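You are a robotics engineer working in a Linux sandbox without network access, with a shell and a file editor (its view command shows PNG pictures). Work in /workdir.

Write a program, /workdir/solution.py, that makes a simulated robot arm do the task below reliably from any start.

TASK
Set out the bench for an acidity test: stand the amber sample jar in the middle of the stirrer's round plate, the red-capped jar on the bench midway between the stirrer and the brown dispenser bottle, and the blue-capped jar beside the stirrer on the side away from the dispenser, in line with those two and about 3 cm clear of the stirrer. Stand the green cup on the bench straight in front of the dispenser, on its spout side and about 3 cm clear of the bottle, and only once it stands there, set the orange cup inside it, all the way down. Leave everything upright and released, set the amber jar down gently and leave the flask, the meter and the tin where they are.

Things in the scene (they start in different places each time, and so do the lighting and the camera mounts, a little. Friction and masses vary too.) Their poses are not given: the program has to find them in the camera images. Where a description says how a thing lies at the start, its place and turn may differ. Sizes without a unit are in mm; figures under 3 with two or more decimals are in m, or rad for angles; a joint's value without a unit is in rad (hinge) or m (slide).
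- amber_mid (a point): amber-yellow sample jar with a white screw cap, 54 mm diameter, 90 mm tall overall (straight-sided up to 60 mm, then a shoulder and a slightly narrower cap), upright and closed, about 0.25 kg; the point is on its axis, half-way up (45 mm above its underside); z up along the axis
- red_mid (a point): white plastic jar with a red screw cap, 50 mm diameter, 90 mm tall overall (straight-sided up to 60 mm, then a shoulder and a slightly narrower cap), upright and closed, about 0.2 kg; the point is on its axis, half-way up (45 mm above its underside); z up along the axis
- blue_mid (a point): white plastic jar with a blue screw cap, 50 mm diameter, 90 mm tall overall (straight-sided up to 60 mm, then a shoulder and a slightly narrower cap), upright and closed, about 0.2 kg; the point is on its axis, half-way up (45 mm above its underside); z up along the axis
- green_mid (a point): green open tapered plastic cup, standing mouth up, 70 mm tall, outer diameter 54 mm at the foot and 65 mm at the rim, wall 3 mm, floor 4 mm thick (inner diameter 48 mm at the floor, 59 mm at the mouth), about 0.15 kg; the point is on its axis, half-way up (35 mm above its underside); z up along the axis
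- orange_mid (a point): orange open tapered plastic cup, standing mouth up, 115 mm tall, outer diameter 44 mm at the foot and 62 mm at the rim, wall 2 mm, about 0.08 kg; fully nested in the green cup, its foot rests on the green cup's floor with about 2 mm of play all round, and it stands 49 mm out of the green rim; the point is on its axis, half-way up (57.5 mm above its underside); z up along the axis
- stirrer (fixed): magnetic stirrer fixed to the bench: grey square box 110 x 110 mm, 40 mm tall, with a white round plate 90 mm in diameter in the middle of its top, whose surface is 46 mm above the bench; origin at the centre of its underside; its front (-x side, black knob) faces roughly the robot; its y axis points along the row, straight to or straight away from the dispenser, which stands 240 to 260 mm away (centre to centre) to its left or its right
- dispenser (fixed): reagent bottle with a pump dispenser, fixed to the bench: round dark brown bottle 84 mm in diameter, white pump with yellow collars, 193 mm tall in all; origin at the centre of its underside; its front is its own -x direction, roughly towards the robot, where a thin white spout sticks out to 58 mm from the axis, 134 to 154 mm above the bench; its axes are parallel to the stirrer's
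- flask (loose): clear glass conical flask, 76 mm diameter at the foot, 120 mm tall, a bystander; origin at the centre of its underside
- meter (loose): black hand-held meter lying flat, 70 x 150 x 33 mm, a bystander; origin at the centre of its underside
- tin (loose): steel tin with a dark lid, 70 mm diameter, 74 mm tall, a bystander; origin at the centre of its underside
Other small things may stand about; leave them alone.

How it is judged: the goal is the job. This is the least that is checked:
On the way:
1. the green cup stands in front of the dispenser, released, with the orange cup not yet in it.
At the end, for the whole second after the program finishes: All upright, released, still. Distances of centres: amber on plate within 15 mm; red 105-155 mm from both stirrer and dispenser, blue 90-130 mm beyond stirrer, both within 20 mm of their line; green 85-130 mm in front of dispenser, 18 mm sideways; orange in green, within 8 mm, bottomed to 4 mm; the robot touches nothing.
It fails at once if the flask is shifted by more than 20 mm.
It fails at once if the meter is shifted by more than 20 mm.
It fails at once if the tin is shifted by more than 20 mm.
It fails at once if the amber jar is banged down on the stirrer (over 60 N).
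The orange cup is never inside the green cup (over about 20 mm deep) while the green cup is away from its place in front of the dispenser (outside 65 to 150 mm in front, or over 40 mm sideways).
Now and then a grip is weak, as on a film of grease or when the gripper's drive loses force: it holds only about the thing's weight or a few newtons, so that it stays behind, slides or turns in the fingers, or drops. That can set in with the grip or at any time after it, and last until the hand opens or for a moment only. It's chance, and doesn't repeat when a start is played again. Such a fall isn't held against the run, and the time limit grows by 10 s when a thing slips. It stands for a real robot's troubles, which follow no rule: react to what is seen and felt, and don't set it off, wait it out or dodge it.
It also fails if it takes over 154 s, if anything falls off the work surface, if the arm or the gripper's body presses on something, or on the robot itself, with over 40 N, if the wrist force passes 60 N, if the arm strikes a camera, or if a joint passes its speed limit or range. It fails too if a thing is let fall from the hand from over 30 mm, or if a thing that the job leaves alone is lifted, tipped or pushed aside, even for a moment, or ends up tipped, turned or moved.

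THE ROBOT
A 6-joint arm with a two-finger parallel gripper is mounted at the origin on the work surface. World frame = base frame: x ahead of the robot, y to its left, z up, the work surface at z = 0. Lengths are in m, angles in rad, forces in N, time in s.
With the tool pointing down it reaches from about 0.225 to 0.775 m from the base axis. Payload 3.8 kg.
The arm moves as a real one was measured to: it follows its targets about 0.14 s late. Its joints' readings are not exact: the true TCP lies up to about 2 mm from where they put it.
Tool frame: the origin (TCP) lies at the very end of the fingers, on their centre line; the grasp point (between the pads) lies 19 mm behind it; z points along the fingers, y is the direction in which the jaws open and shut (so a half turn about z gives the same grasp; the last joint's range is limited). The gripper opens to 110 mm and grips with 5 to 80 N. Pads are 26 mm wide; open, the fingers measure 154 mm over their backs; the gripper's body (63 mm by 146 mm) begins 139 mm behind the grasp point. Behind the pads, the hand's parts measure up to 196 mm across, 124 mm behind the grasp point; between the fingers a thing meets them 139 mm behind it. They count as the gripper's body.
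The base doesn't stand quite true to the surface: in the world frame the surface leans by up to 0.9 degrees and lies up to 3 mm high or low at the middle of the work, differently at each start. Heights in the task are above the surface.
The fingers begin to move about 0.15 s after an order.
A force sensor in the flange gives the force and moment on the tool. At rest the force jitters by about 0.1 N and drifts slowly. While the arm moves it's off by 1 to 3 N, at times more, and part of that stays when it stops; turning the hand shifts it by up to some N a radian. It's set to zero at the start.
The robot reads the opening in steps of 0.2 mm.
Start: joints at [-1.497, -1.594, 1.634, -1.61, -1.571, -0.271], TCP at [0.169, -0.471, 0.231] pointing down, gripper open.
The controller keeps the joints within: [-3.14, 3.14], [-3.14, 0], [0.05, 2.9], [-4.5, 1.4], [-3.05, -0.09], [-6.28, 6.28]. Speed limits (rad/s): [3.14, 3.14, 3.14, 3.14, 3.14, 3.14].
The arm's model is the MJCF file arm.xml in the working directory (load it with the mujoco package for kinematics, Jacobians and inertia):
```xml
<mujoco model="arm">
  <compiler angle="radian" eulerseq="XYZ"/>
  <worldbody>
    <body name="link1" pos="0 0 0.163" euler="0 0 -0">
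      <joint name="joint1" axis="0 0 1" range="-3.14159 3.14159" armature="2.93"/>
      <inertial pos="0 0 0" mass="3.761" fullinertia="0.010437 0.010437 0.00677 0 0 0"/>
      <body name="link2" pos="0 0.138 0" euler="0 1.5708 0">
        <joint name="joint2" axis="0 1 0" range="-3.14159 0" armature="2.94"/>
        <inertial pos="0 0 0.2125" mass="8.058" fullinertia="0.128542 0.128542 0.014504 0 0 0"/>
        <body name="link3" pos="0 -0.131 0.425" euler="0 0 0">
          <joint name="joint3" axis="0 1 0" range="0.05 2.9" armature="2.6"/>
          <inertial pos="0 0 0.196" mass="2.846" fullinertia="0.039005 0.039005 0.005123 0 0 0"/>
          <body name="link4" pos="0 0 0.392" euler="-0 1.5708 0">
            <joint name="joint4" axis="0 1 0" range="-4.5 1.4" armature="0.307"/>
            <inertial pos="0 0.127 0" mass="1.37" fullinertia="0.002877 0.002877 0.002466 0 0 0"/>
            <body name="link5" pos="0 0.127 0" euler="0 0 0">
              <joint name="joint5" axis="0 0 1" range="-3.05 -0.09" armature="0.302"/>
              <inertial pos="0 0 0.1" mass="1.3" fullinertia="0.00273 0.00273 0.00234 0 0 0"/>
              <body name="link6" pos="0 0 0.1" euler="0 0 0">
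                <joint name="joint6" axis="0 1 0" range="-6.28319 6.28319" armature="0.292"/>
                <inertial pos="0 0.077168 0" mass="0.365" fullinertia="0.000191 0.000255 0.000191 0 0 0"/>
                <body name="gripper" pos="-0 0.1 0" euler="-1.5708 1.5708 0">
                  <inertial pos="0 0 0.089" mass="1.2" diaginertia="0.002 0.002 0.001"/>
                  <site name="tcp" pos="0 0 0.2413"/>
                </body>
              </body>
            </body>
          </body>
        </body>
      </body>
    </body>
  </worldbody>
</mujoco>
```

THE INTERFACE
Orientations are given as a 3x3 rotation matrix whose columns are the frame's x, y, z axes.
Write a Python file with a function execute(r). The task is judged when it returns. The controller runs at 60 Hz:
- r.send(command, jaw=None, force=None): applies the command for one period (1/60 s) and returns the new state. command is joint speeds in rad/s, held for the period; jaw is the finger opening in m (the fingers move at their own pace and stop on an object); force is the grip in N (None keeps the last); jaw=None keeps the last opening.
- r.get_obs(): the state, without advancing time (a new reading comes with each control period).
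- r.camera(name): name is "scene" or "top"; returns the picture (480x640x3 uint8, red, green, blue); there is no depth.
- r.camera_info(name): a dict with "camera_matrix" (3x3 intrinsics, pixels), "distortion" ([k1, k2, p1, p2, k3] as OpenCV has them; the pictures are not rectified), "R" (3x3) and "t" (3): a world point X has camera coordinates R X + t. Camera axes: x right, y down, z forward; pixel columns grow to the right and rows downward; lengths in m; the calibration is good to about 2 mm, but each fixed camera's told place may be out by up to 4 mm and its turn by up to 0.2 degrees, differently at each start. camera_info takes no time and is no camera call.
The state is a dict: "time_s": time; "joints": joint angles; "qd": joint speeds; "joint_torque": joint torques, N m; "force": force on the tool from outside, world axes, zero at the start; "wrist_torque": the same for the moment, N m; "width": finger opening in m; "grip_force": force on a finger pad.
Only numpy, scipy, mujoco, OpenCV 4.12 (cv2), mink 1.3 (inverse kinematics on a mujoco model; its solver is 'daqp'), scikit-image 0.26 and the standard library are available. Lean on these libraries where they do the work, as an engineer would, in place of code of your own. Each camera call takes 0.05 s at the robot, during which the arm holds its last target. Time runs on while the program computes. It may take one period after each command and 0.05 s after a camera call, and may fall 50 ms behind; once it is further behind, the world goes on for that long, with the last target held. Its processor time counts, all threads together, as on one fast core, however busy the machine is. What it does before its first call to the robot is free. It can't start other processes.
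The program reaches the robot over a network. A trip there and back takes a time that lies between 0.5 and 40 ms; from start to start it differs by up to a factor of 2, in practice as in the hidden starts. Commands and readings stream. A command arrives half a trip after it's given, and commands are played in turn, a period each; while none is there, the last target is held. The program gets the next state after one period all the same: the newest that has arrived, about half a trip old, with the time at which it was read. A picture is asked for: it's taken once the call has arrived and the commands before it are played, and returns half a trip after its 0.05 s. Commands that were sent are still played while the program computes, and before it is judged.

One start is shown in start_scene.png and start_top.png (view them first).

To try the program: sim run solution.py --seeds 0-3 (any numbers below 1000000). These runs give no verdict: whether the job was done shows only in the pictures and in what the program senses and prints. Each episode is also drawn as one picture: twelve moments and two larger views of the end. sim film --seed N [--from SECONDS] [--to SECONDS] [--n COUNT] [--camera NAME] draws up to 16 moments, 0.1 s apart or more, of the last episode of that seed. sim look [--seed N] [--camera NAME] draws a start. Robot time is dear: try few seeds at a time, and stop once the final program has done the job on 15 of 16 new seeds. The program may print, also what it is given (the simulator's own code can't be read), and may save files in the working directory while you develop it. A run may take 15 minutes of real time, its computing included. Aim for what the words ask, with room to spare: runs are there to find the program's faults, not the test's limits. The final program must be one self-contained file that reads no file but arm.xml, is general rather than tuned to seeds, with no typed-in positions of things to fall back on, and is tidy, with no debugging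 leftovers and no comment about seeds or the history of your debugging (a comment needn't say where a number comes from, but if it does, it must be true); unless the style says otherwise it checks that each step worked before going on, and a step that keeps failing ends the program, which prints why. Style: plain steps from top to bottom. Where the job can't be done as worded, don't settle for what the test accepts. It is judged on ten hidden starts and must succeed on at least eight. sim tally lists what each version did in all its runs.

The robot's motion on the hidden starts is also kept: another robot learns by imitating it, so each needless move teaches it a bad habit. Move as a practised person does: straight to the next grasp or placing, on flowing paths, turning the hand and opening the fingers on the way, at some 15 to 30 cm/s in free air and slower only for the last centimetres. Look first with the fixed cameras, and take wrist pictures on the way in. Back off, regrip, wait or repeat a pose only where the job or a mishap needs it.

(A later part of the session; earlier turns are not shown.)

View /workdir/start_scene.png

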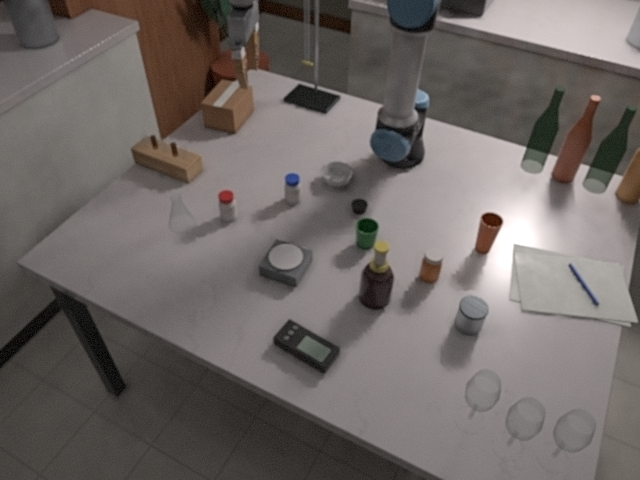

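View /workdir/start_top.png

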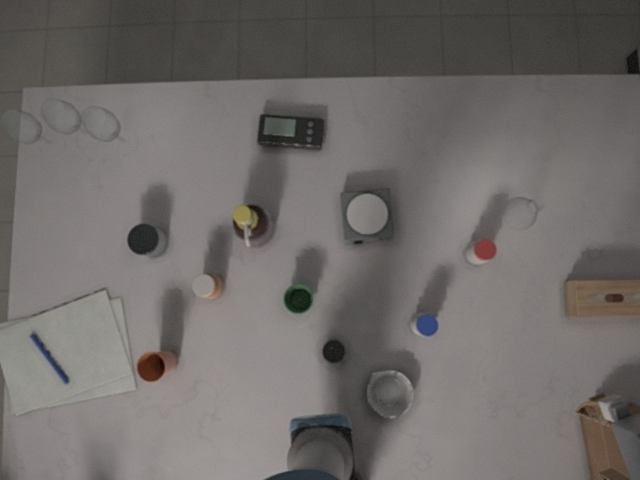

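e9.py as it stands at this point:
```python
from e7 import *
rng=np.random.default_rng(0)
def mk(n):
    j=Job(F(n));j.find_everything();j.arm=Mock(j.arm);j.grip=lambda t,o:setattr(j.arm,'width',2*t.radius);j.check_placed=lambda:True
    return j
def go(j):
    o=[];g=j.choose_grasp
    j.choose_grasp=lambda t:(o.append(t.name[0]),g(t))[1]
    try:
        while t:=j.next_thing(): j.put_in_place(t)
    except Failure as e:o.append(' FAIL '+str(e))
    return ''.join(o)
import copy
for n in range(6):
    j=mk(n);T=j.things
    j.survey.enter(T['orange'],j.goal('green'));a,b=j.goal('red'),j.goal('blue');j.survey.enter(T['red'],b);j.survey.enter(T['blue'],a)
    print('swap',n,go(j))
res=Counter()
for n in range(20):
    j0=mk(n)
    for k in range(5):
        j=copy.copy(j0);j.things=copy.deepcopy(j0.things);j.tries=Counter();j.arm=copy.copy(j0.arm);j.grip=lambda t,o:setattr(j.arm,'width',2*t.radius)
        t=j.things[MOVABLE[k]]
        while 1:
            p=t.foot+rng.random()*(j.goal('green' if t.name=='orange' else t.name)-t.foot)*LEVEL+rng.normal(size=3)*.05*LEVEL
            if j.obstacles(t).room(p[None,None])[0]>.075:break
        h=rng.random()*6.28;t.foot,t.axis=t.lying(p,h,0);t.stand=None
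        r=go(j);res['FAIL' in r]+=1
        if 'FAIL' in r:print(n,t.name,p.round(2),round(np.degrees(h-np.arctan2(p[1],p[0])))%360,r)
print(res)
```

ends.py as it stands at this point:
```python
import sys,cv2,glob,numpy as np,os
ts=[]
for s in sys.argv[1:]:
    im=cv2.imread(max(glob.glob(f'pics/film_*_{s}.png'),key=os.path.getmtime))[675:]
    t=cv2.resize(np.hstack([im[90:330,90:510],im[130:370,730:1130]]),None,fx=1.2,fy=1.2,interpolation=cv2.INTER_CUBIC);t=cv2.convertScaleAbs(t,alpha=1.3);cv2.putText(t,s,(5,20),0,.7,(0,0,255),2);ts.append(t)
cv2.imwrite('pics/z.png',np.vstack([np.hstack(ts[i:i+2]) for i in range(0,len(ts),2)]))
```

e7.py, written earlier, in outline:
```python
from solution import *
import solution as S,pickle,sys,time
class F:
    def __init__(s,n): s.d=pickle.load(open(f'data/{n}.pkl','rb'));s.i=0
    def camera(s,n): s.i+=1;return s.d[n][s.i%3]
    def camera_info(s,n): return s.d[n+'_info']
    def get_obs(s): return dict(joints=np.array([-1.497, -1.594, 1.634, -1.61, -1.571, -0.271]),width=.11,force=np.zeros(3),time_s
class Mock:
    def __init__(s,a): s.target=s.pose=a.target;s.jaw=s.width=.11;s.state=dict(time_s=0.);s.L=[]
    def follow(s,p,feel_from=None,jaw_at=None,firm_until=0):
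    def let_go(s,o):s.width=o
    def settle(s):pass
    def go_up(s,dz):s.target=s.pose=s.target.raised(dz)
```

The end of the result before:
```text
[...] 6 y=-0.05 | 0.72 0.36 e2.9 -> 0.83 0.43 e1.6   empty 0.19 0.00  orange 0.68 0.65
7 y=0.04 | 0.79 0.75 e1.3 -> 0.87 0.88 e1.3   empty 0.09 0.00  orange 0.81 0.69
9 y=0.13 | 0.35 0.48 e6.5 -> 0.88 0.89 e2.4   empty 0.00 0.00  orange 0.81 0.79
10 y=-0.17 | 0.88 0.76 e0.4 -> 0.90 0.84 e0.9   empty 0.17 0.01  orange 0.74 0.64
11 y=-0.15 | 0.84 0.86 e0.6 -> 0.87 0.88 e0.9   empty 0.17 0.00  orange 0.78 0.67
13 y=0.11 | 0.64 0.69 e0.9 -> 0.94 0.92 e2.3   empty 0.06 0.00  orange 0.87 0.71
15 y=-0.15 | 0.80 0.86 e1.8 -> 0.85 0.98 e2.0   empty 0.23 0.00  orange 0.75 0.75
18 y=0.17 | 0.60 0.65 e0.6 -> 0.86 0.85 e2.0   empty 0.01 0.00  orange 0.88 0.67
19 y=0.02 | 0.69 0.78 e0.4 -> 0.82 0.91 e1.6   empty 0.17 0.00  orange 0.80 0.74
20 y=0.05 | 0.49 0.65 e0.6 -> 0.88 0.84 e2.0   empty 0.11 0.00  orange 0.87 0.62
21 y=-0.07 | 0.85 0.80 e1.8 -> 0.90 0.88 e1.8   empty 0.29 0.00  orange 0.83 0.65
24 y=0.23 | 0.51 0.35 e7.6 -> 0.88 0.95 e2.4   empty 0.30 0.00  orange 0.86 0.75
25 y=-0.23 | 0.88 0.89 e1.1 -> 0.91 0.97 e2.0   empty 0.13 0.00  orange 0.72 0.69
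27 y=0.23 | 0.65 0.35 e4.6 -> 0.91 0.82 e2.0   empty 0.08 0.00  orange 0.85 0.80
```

```bash
cd /workdir; sed -n 1,45p solution.py; sed -n '/^class Arm/,/^class Job/p' solution.py; awk 'length>120' solution.py; grep -n -i -e seed -e debug solution.py; python - <<'E'
import ast,re
s=open('solution.py').read()
for n in ast.walk(ast.parse(s)):
    if isinstance(n,(ast.FunctionDef,ast.ClassDef)) and len(re.findall(r'\b'+n.name+r'\b',s))<2:print('unused',n.name)
E
OMP_NUM_THREADS=1 python e9.py | tail -1
```

```text
"""Sets out the bench for an acidity test: three jars in a row, two nested cups before the dispenser.

execute(), at the end, lists the steps. Lengths are in m unless a comment says otherwise.
"""
from collections import Counter, deque
from dataclasses import dataclass
from itertools import permutations, product

import cv2
import mink
import mujoco
import numpy as np
from scipy.interpolate import BPoly
from scipy.optimize import least_squares
from scipy.spatial.transform import Rotation, Slerp

cv2.setNumThreads(1)

UP = np.array([0.0, 0.0, 1.0])
LEVEL = np.array([1.0, 1.0, 0.0])
NEUTRAL = np.diag([-1.0, 1.0, -1.0])   # the hand pointing down, with joints 1 and 6 at zero
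DT = 1 / 60

MOVABLE = ("red", "blue", "orange", "green", "amber")
PLATE, CUP_FLOOR = 0.046, 0.004        # heights above the bench
GAP = 0.030                            # "about 3 cm clear"
TOLERANCE = 0.010                      # a thing further than this from its place is moved again
TRIES = 6                              # per thing

SPEED, ACCELERATION, TURN_RATE = 0.28, 0.8, 1.4
NEAR_SPEED, FEEL_SPEED, TOUCH_SPEED = 0.13, 0.025, 0.014
GRIP_FORCE, TOUCH_FORCE, BUMP_FORCE = 13.0, 4.0, 8.0
MARGIN = 0.022                         # room kept from other things in free air
CLUTTER_HEIGHT = 0.04                  # assumed for low things that are only seen from above


class Failure(Exception):
    """The job cannot go on; the message says why."""


class Mishap(Exception):
    """A step went wrong. The hand is empty, and a fresh look is needed."""


# -------------------------------------------------------------------- geometry
class Arm:
    """Streams tool poses as joint speeds, and feels what the hand meets."""

    def __init__(self, robot, model):
        self.aim, self.actual = mink.Configuration(model), mink.Configuration(model)
        self.task = mink.FrameTask("tcp", "site", position_cost=1.0, orientation_cost=0.3)
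        self.limits = [mink.ConfigurationLimit(model, min_distance_from_limits=0.03),
                       mink.VelocityLimit(model, {f"joint{i}": 2.2 for i in range(1, 7)})]
        self.robot, self.state = robot, robot.get_obs()
        self.aim.update(np.array(self.state["joints"]))
        self.jaw = self.state["width"]
        self.held_width = None         # the opening at which a thing was gripped

    @staticmethod
    def tool(configuration):
        frame = configuration.get_transform_frame_to_world("tcp", "site")
        return Pose(frame.translation().copy(), frame.rotation().as_matrix())

    @property
    def target(self):
        return self.tool(self.aim)

    @property
    def pose(self):
        self.actual.update(np.array(self.state["joints"]))
        return self.tool(self.actual)

    @property
    def width(self):
        return self.state["width"]

    def send(self, speeds):
        self.aim.integrate_inplace(speeds, DT)
        self.state = self.robot.send(speeds, jaw=self.jaw, force=GRIP_FORCE)

    def step(self, pose):
        """One period towards the pose; a few more where the joints' speed limit demands it."""
        self.task.set_target(mink.SE3.from_rotation_and_translation(mink.SO3.from_matrix(pose.R), pose.p))
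        for _ in range(6):
            self.send(mink.solve_ik(self.aim, [self.task], DT, "daqp", damping=1e-6, limits=self.limits))
            if np.linalg.norm(self.task.compute_error(self.aim)) < 0.005:
                return
        raise Failure("the arm cannot follow the planned path")

    def wait(self, limit, done=lambda: False):
        for _ in range(round(limit / DT)):
            self.send(np.zeros(6))
            if done():
                return True
        return False

    def settle(self):
        self.wait(0.4, lambda: np.abs(self.state["joints"] - self.aim.q).max() < 0.002)

    def follow(self, poses, feel_from=None, firm_until=0, jaw_at=(None, None)):
        """Run through the poses, or stop early and tell why: "slip", "touch" or "bump".

        By pose number: a touch is felt for from feel_from on, a loss of grip force counts as a slip up to
        firm_until, and the fingers are set at jaw_at = (number, opening).
        """
        forces = deque([self.state["force"]] * 24, maxlen=24)      # the sensor drifts: only changes count
        for i in range(len(poses.p)):
            if i == jaw_at[0]:
                self.jaw = jaw_at[1]
            self.step(poses[i])
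            forces.append(self.state["force"])
            push = forces[-1] - np.median(np.array(forces)[:-4], axis=0)
            if self.held_width and abs(self.width - self.held_width) > 0.004:
                return "slip"
            if i < firm_until and self.state["grip_force"] < 0.6 * GRIP_FORCE:
                return "slip"
            if feel_from is not None and i >= feel_from and push[2] > TOUCH_FORCE:
                return "touch"
            if np.linalg.norm(push) > BUMP_FORCE:
                return "bump"
        return None

    def ease_off(self):
        """Bring the target back to where the lagging arm is, but never down, so that it stops pressing on."""
        back, target = self.pose.p, self.target
        back[2] = max(back[2], target.p[2])
        for p in np.linspace(target.p, back, 5 + int(np.linalg.norm(back - target.p) / 0.005))[1:]:
            self.step(Pose(p, target.R))

    def go_up(self, dz):
        self.follow(schedule(straight(self.target, self.target.p + dz * UP)))

    def wait_for_grip(self):
        """Until the closing fingers have come to rest."""
        widths = deque(maxlen=4)

        def at_rest():
            widths.append(self.width)
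            return len(widths) == 4 and np.ptp(widths) < 0.0003 and self.state["grip_force"] > 0.5
        self.wait(1.2, at_rest)

    def let_go(self, opening):
        width, self.held_width, self.jaw = self.width, None, opening
        self.ease_off()
        if not self.wait(2.0, lambda: self.width > min(width + 0.008, opening - 0.003)):
            raise Failure("the fingers do not open")


# --------------------------------------------------------------------- the job

class Job:
unused __getitem__
unused __post_init__
Counter({False: 100})
```

```bash
cd /workdir; sim run solution.py --seeds 200-207 > f1.log; cat f1.log | grep -v -e 'printed' -e drawn -e ' [-+][0-3] mm from'; python ends.py $(seq 200 207)
```

View /workdir/pics/z.png

```text
seed 200: ran (32.19 s, 0.89 s of it while the program computed)
  peaks (forces smoothed over 0.04 s; joint_speed as a share of its limit): {'wrist_N': 11.18, 'joint_speed': 0.48}
    Done. Distances from their places, in mm: red 1, blue 8, orange 3, green 4, amber 0
seed 201: ran (31.95 s, 0.57 s of it while the program computed)
  peaks (forces smoothed over 0.04 s; joint_speed as a share of its limit): {'wrist_N': 14.16, 'joint_speed': 0.51}
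    Done. Distances from their places, in mm: red 1, blue 4, orange 0, green 1, amber 1
seed 202: ran (33.12 s, 0.64 s of it while the program computed)
  peaks (forces smoothed over 0.04 s; joint_speed as a share of its limit): {'wrist_N': 18.03, 'joint_speed': 0.56}
     13.4 s: green set down, -4 mm from the expected height.
    Done. Distances from their places, in mm: red 1, blue 1, orange 0, green 2, amber 1
seed 203: ran (35.56 s, 0.57 s of it while the program computed)
  peaks (forces smoothed over 0.04 s; joint_speed as a share of its limit): {'wrist_N': 23.6, 'joint_speed': 0.54}
    The grip on blue gave way; it was set down for a fresh one.
    Done. Distances from their places, in mm: red 1, blue 0, orange 0, green 1, amber 1
seed 204: ran (35.5 s, 0.39 s of it while the program computed)
  peaks (forces smoothed over 0.04 s; joint_speed as a share of its limit): {'wrist_N': 12.81, 'joint_speed': 0.33}
    The grip on blue gave way; it was set down for a fresh one.
    Done. Distances from their places, in mm: red 0, blue 1, orange 3, green 5, amber 1
seed 205: ran (34.32 s, 0.32 s of it while the program computed)
  peaks (forces smoothed over 0.04 s; joint_speed as a share of its limit): {'wrist_N': 14.57, 'joint_speed': 0.33}
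    The fingers slid off blue as they lifted it.
    Done. Distances from their places, in mm: red 1, blue 1, orange 0, green 1, amber 1
seed 206: ran (30.87 s, 0.3 s of it while the program computed)
  peaks (forces smoothed over 0.04 s; joint_speed as a share of its limit): {'wrist_N': 14.86, 'joint_speed': 0.6}
    Done. Distances from their places, in mm: red 1, blue 2, orange 1, green 3, amber 1
seed 207: ran (32.02 s, 0.45 s of it while the program computed)
  peaks (forces smoothed over 0.04 s; joint_speed as a share of its limit): {'wrist_N': 25.67, 'joint_speed': 0.55}
    Early bump with amber just above its spot; lowering it by feel.
     12.5 s: amber set down, +15 mm from the expected height.
     29.5 s: orange set down, -6 mm from the expected height.
    Done. Distances from their places, in mm: red 3, blue 4, orange 1, green 3, amber 7
8 run
```

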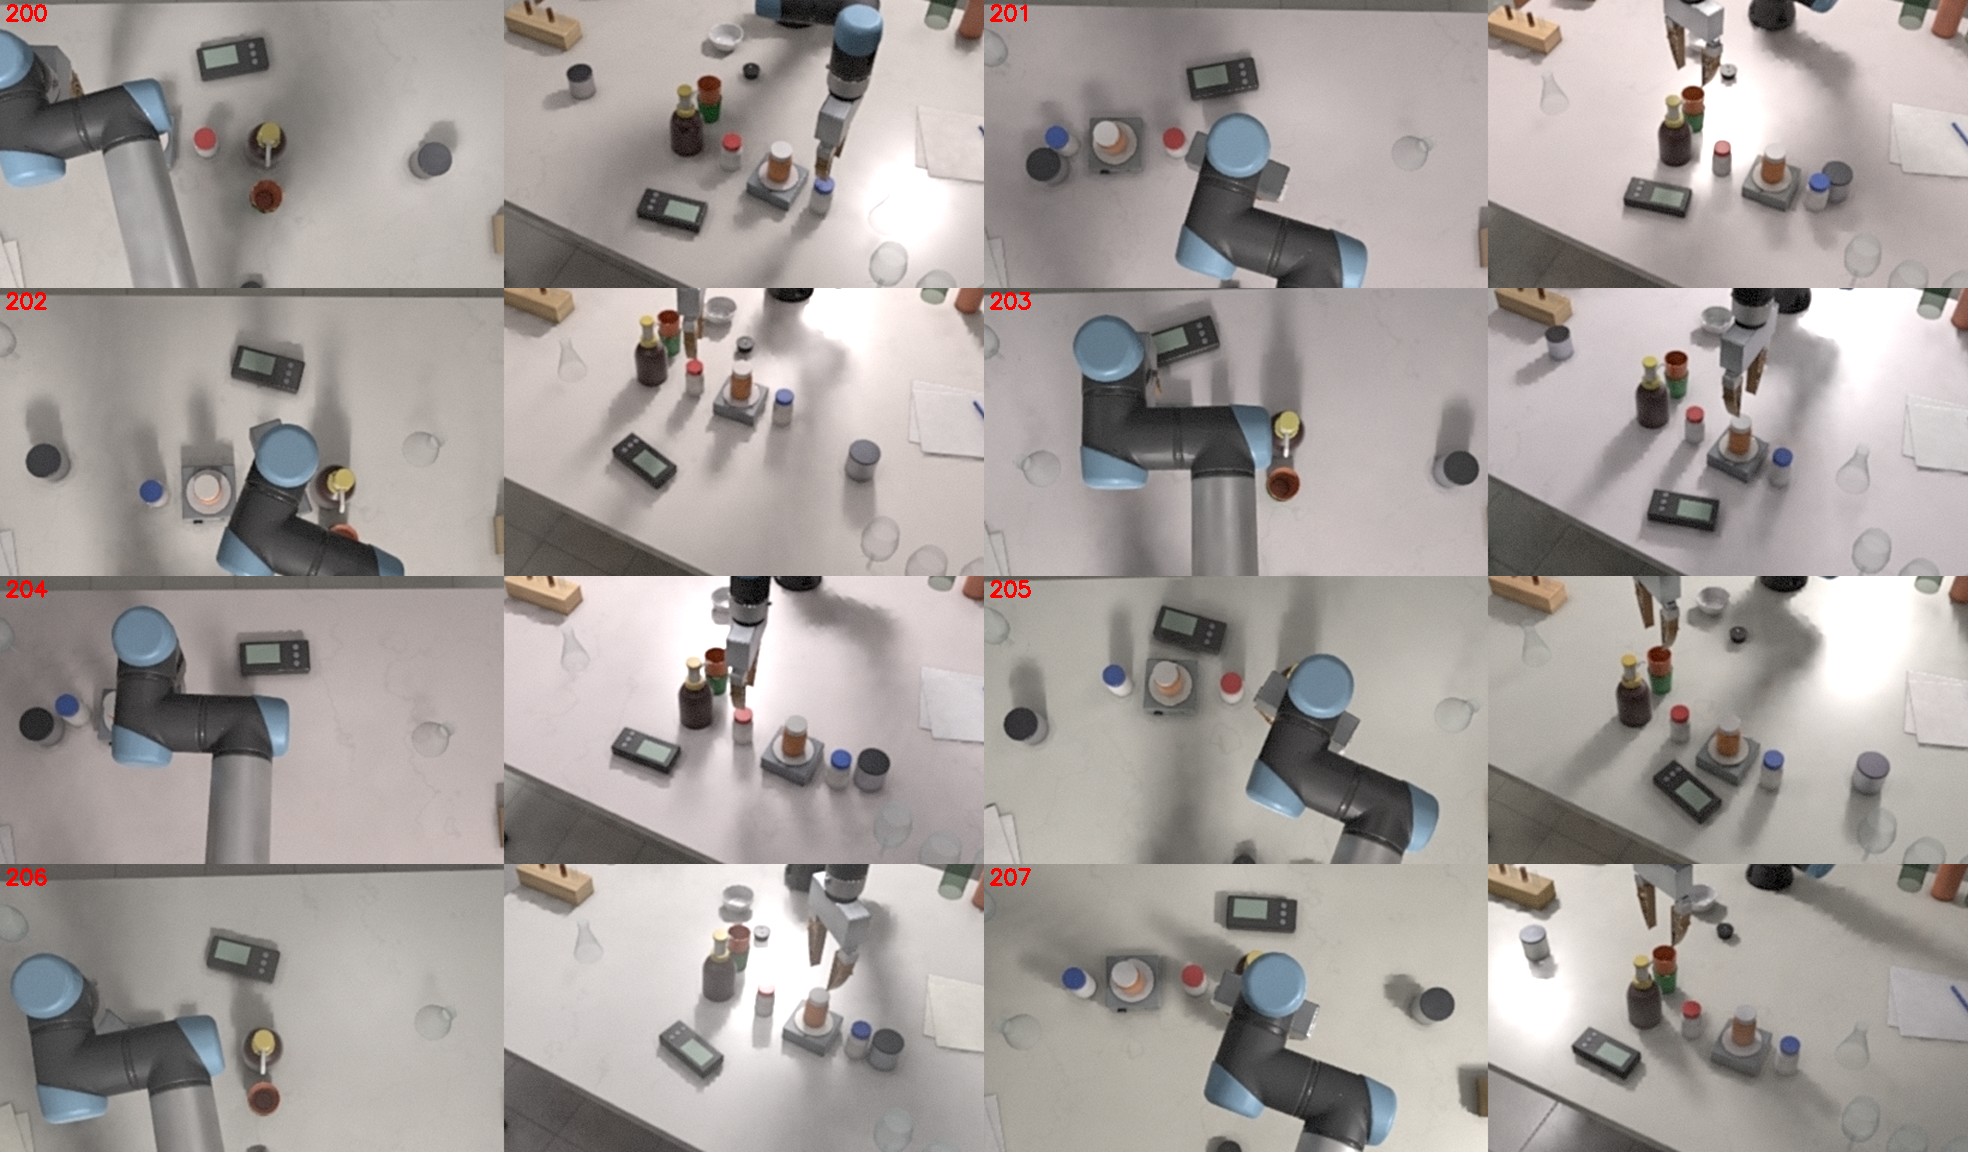

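```bash
cd /workdir; cat > e15.py <<'E'
from e7 import *
G=[]
for n in range(40):
    j=Job(F(n));j.find_everything();G.append(min((round(j.gap_at('blue',j.things[k])*1e3),k,n) for k in('tin','flask')))
print(sorted(G)[:10])
E
python e15.py; sim film --seed 201 --from 0 --to 32 --n 4 --camera top | tail -1;  sim run solution.py --seeds 208-215 > f2.log; cat f2.log | grep -v -e 'printed' -e drawn -e ' [-+][0-3] mm from'; python ends.py $(seq 208 215)
```

View /workdir/pics/z.png

View /workdir/pics/part_9_201.png

```text
[(8, 'tin', 38), (43, 'flask', 19), (52, 'tin', 7), (56, 'flask', 30), (69, 'tin', 6), (79, 'flask', 8), (81, 'tin', 3), (84, 'flask', 26), (88, 'flask', 20), (98, 'tin', 32)]
picture: /workdir/pics/part_9_201.png
seed 208: ran (29.65 s, 0.32 s of it while the program computed)
  peaks (forces smoothed over 0.04 s; joint_speed as a share of its limit): {'wrist_N': 14.19, 'joint_speed': 0.48}
    Done. Distances from their places, in mm: red 6, blue 2, orange 0, green 2, amber 1
seed 209: ran (30.23 s, 0.41 s of it while the program computed)
  peaks (forces smoothed over 0.04 s; joint_speed as a share of its limit): {'wrist_N': 11.07, 'joint_speed': 0.44}
     17.0 s: orange set down, -5 mm from the expected height.
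    Done. Distances from their places, in mm: red 1, blue 2, orange 1, green 2, amber 2
seed 210: ran (36.81 s, 0.34 s of it while the program computed)
  peaks (forces smoothed over 0.04 s; joint_speed as a share of its limit): {'wrist_N': 12.51, 'joint_speed': 0.41}
    The grip on green gave way; it was set down for a fresh one.
    The fingers slid off amber as they lifted it.
    Done. Distances from their places, in mm: red 1, blue 1, orange 2, green 3, amber 1
seed 211: ran (28.3 s, 0.52 s of it while the program computed)
  peaks (forces smoothed over 0.04 s; joint_speed as a share of its limit): {'wrist_N': 12.27, 'joint_speed': 0.48}
    Done. Distances from their places, in mm: red 1, blue 3, orange 1, green 5, amber 3
seed 212: ran (30.72 s, 0.32 s of it while the program computed)
  peaks (forces smoothed over 0.04 s; joint_speed as a share of its limit): {'wrist_N': 13.44, 'joint_speed': 0.45}
    Done. Distances from their places, in mm: red 5, blue 1, orange 0, green 2, amber 1
seed 213: ran (32.06 s, 0.35 s of it while the program computed)
  peaks (forces smoothed over 0.04 s; joint_speed as a share of its limit): {'wrist_N': 23.55, 'joint_speed': 0.28}
    Early bump with amber just above its spot; lowering it by feel.
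     29.6 s: amber set down, +15 mm from the expected height.
    Done. Distances from their places, in mm: red 0, blue 5, orange 2, green 3, amber 3
seed 214: ran (28.13 s, 0.4 s of it while the program computed)
  peaks (forces smoothed over 0.04 s; joint_speed as a share of its limit): {'wrist_N': 14.57, 'joint_speed': 0.47}
     16.3 s: red set down, +6 mm from the expected height.
    Done. Distances from their places, in mm: red 1, blue 2, orange 1, green 2, amber 3
seed 215: ran (30.04 s, 0.29 s of it while the program computed)
  peaks (forces smoothed over 0.04 s; joint_speed as a share of its limit): {'wrist_N': 11.65, 'joint_speed': 0.38}
    Done. Distances from their places, in mm: red 1, blue 1, orange 3, green 3, amber 0
8 run
```

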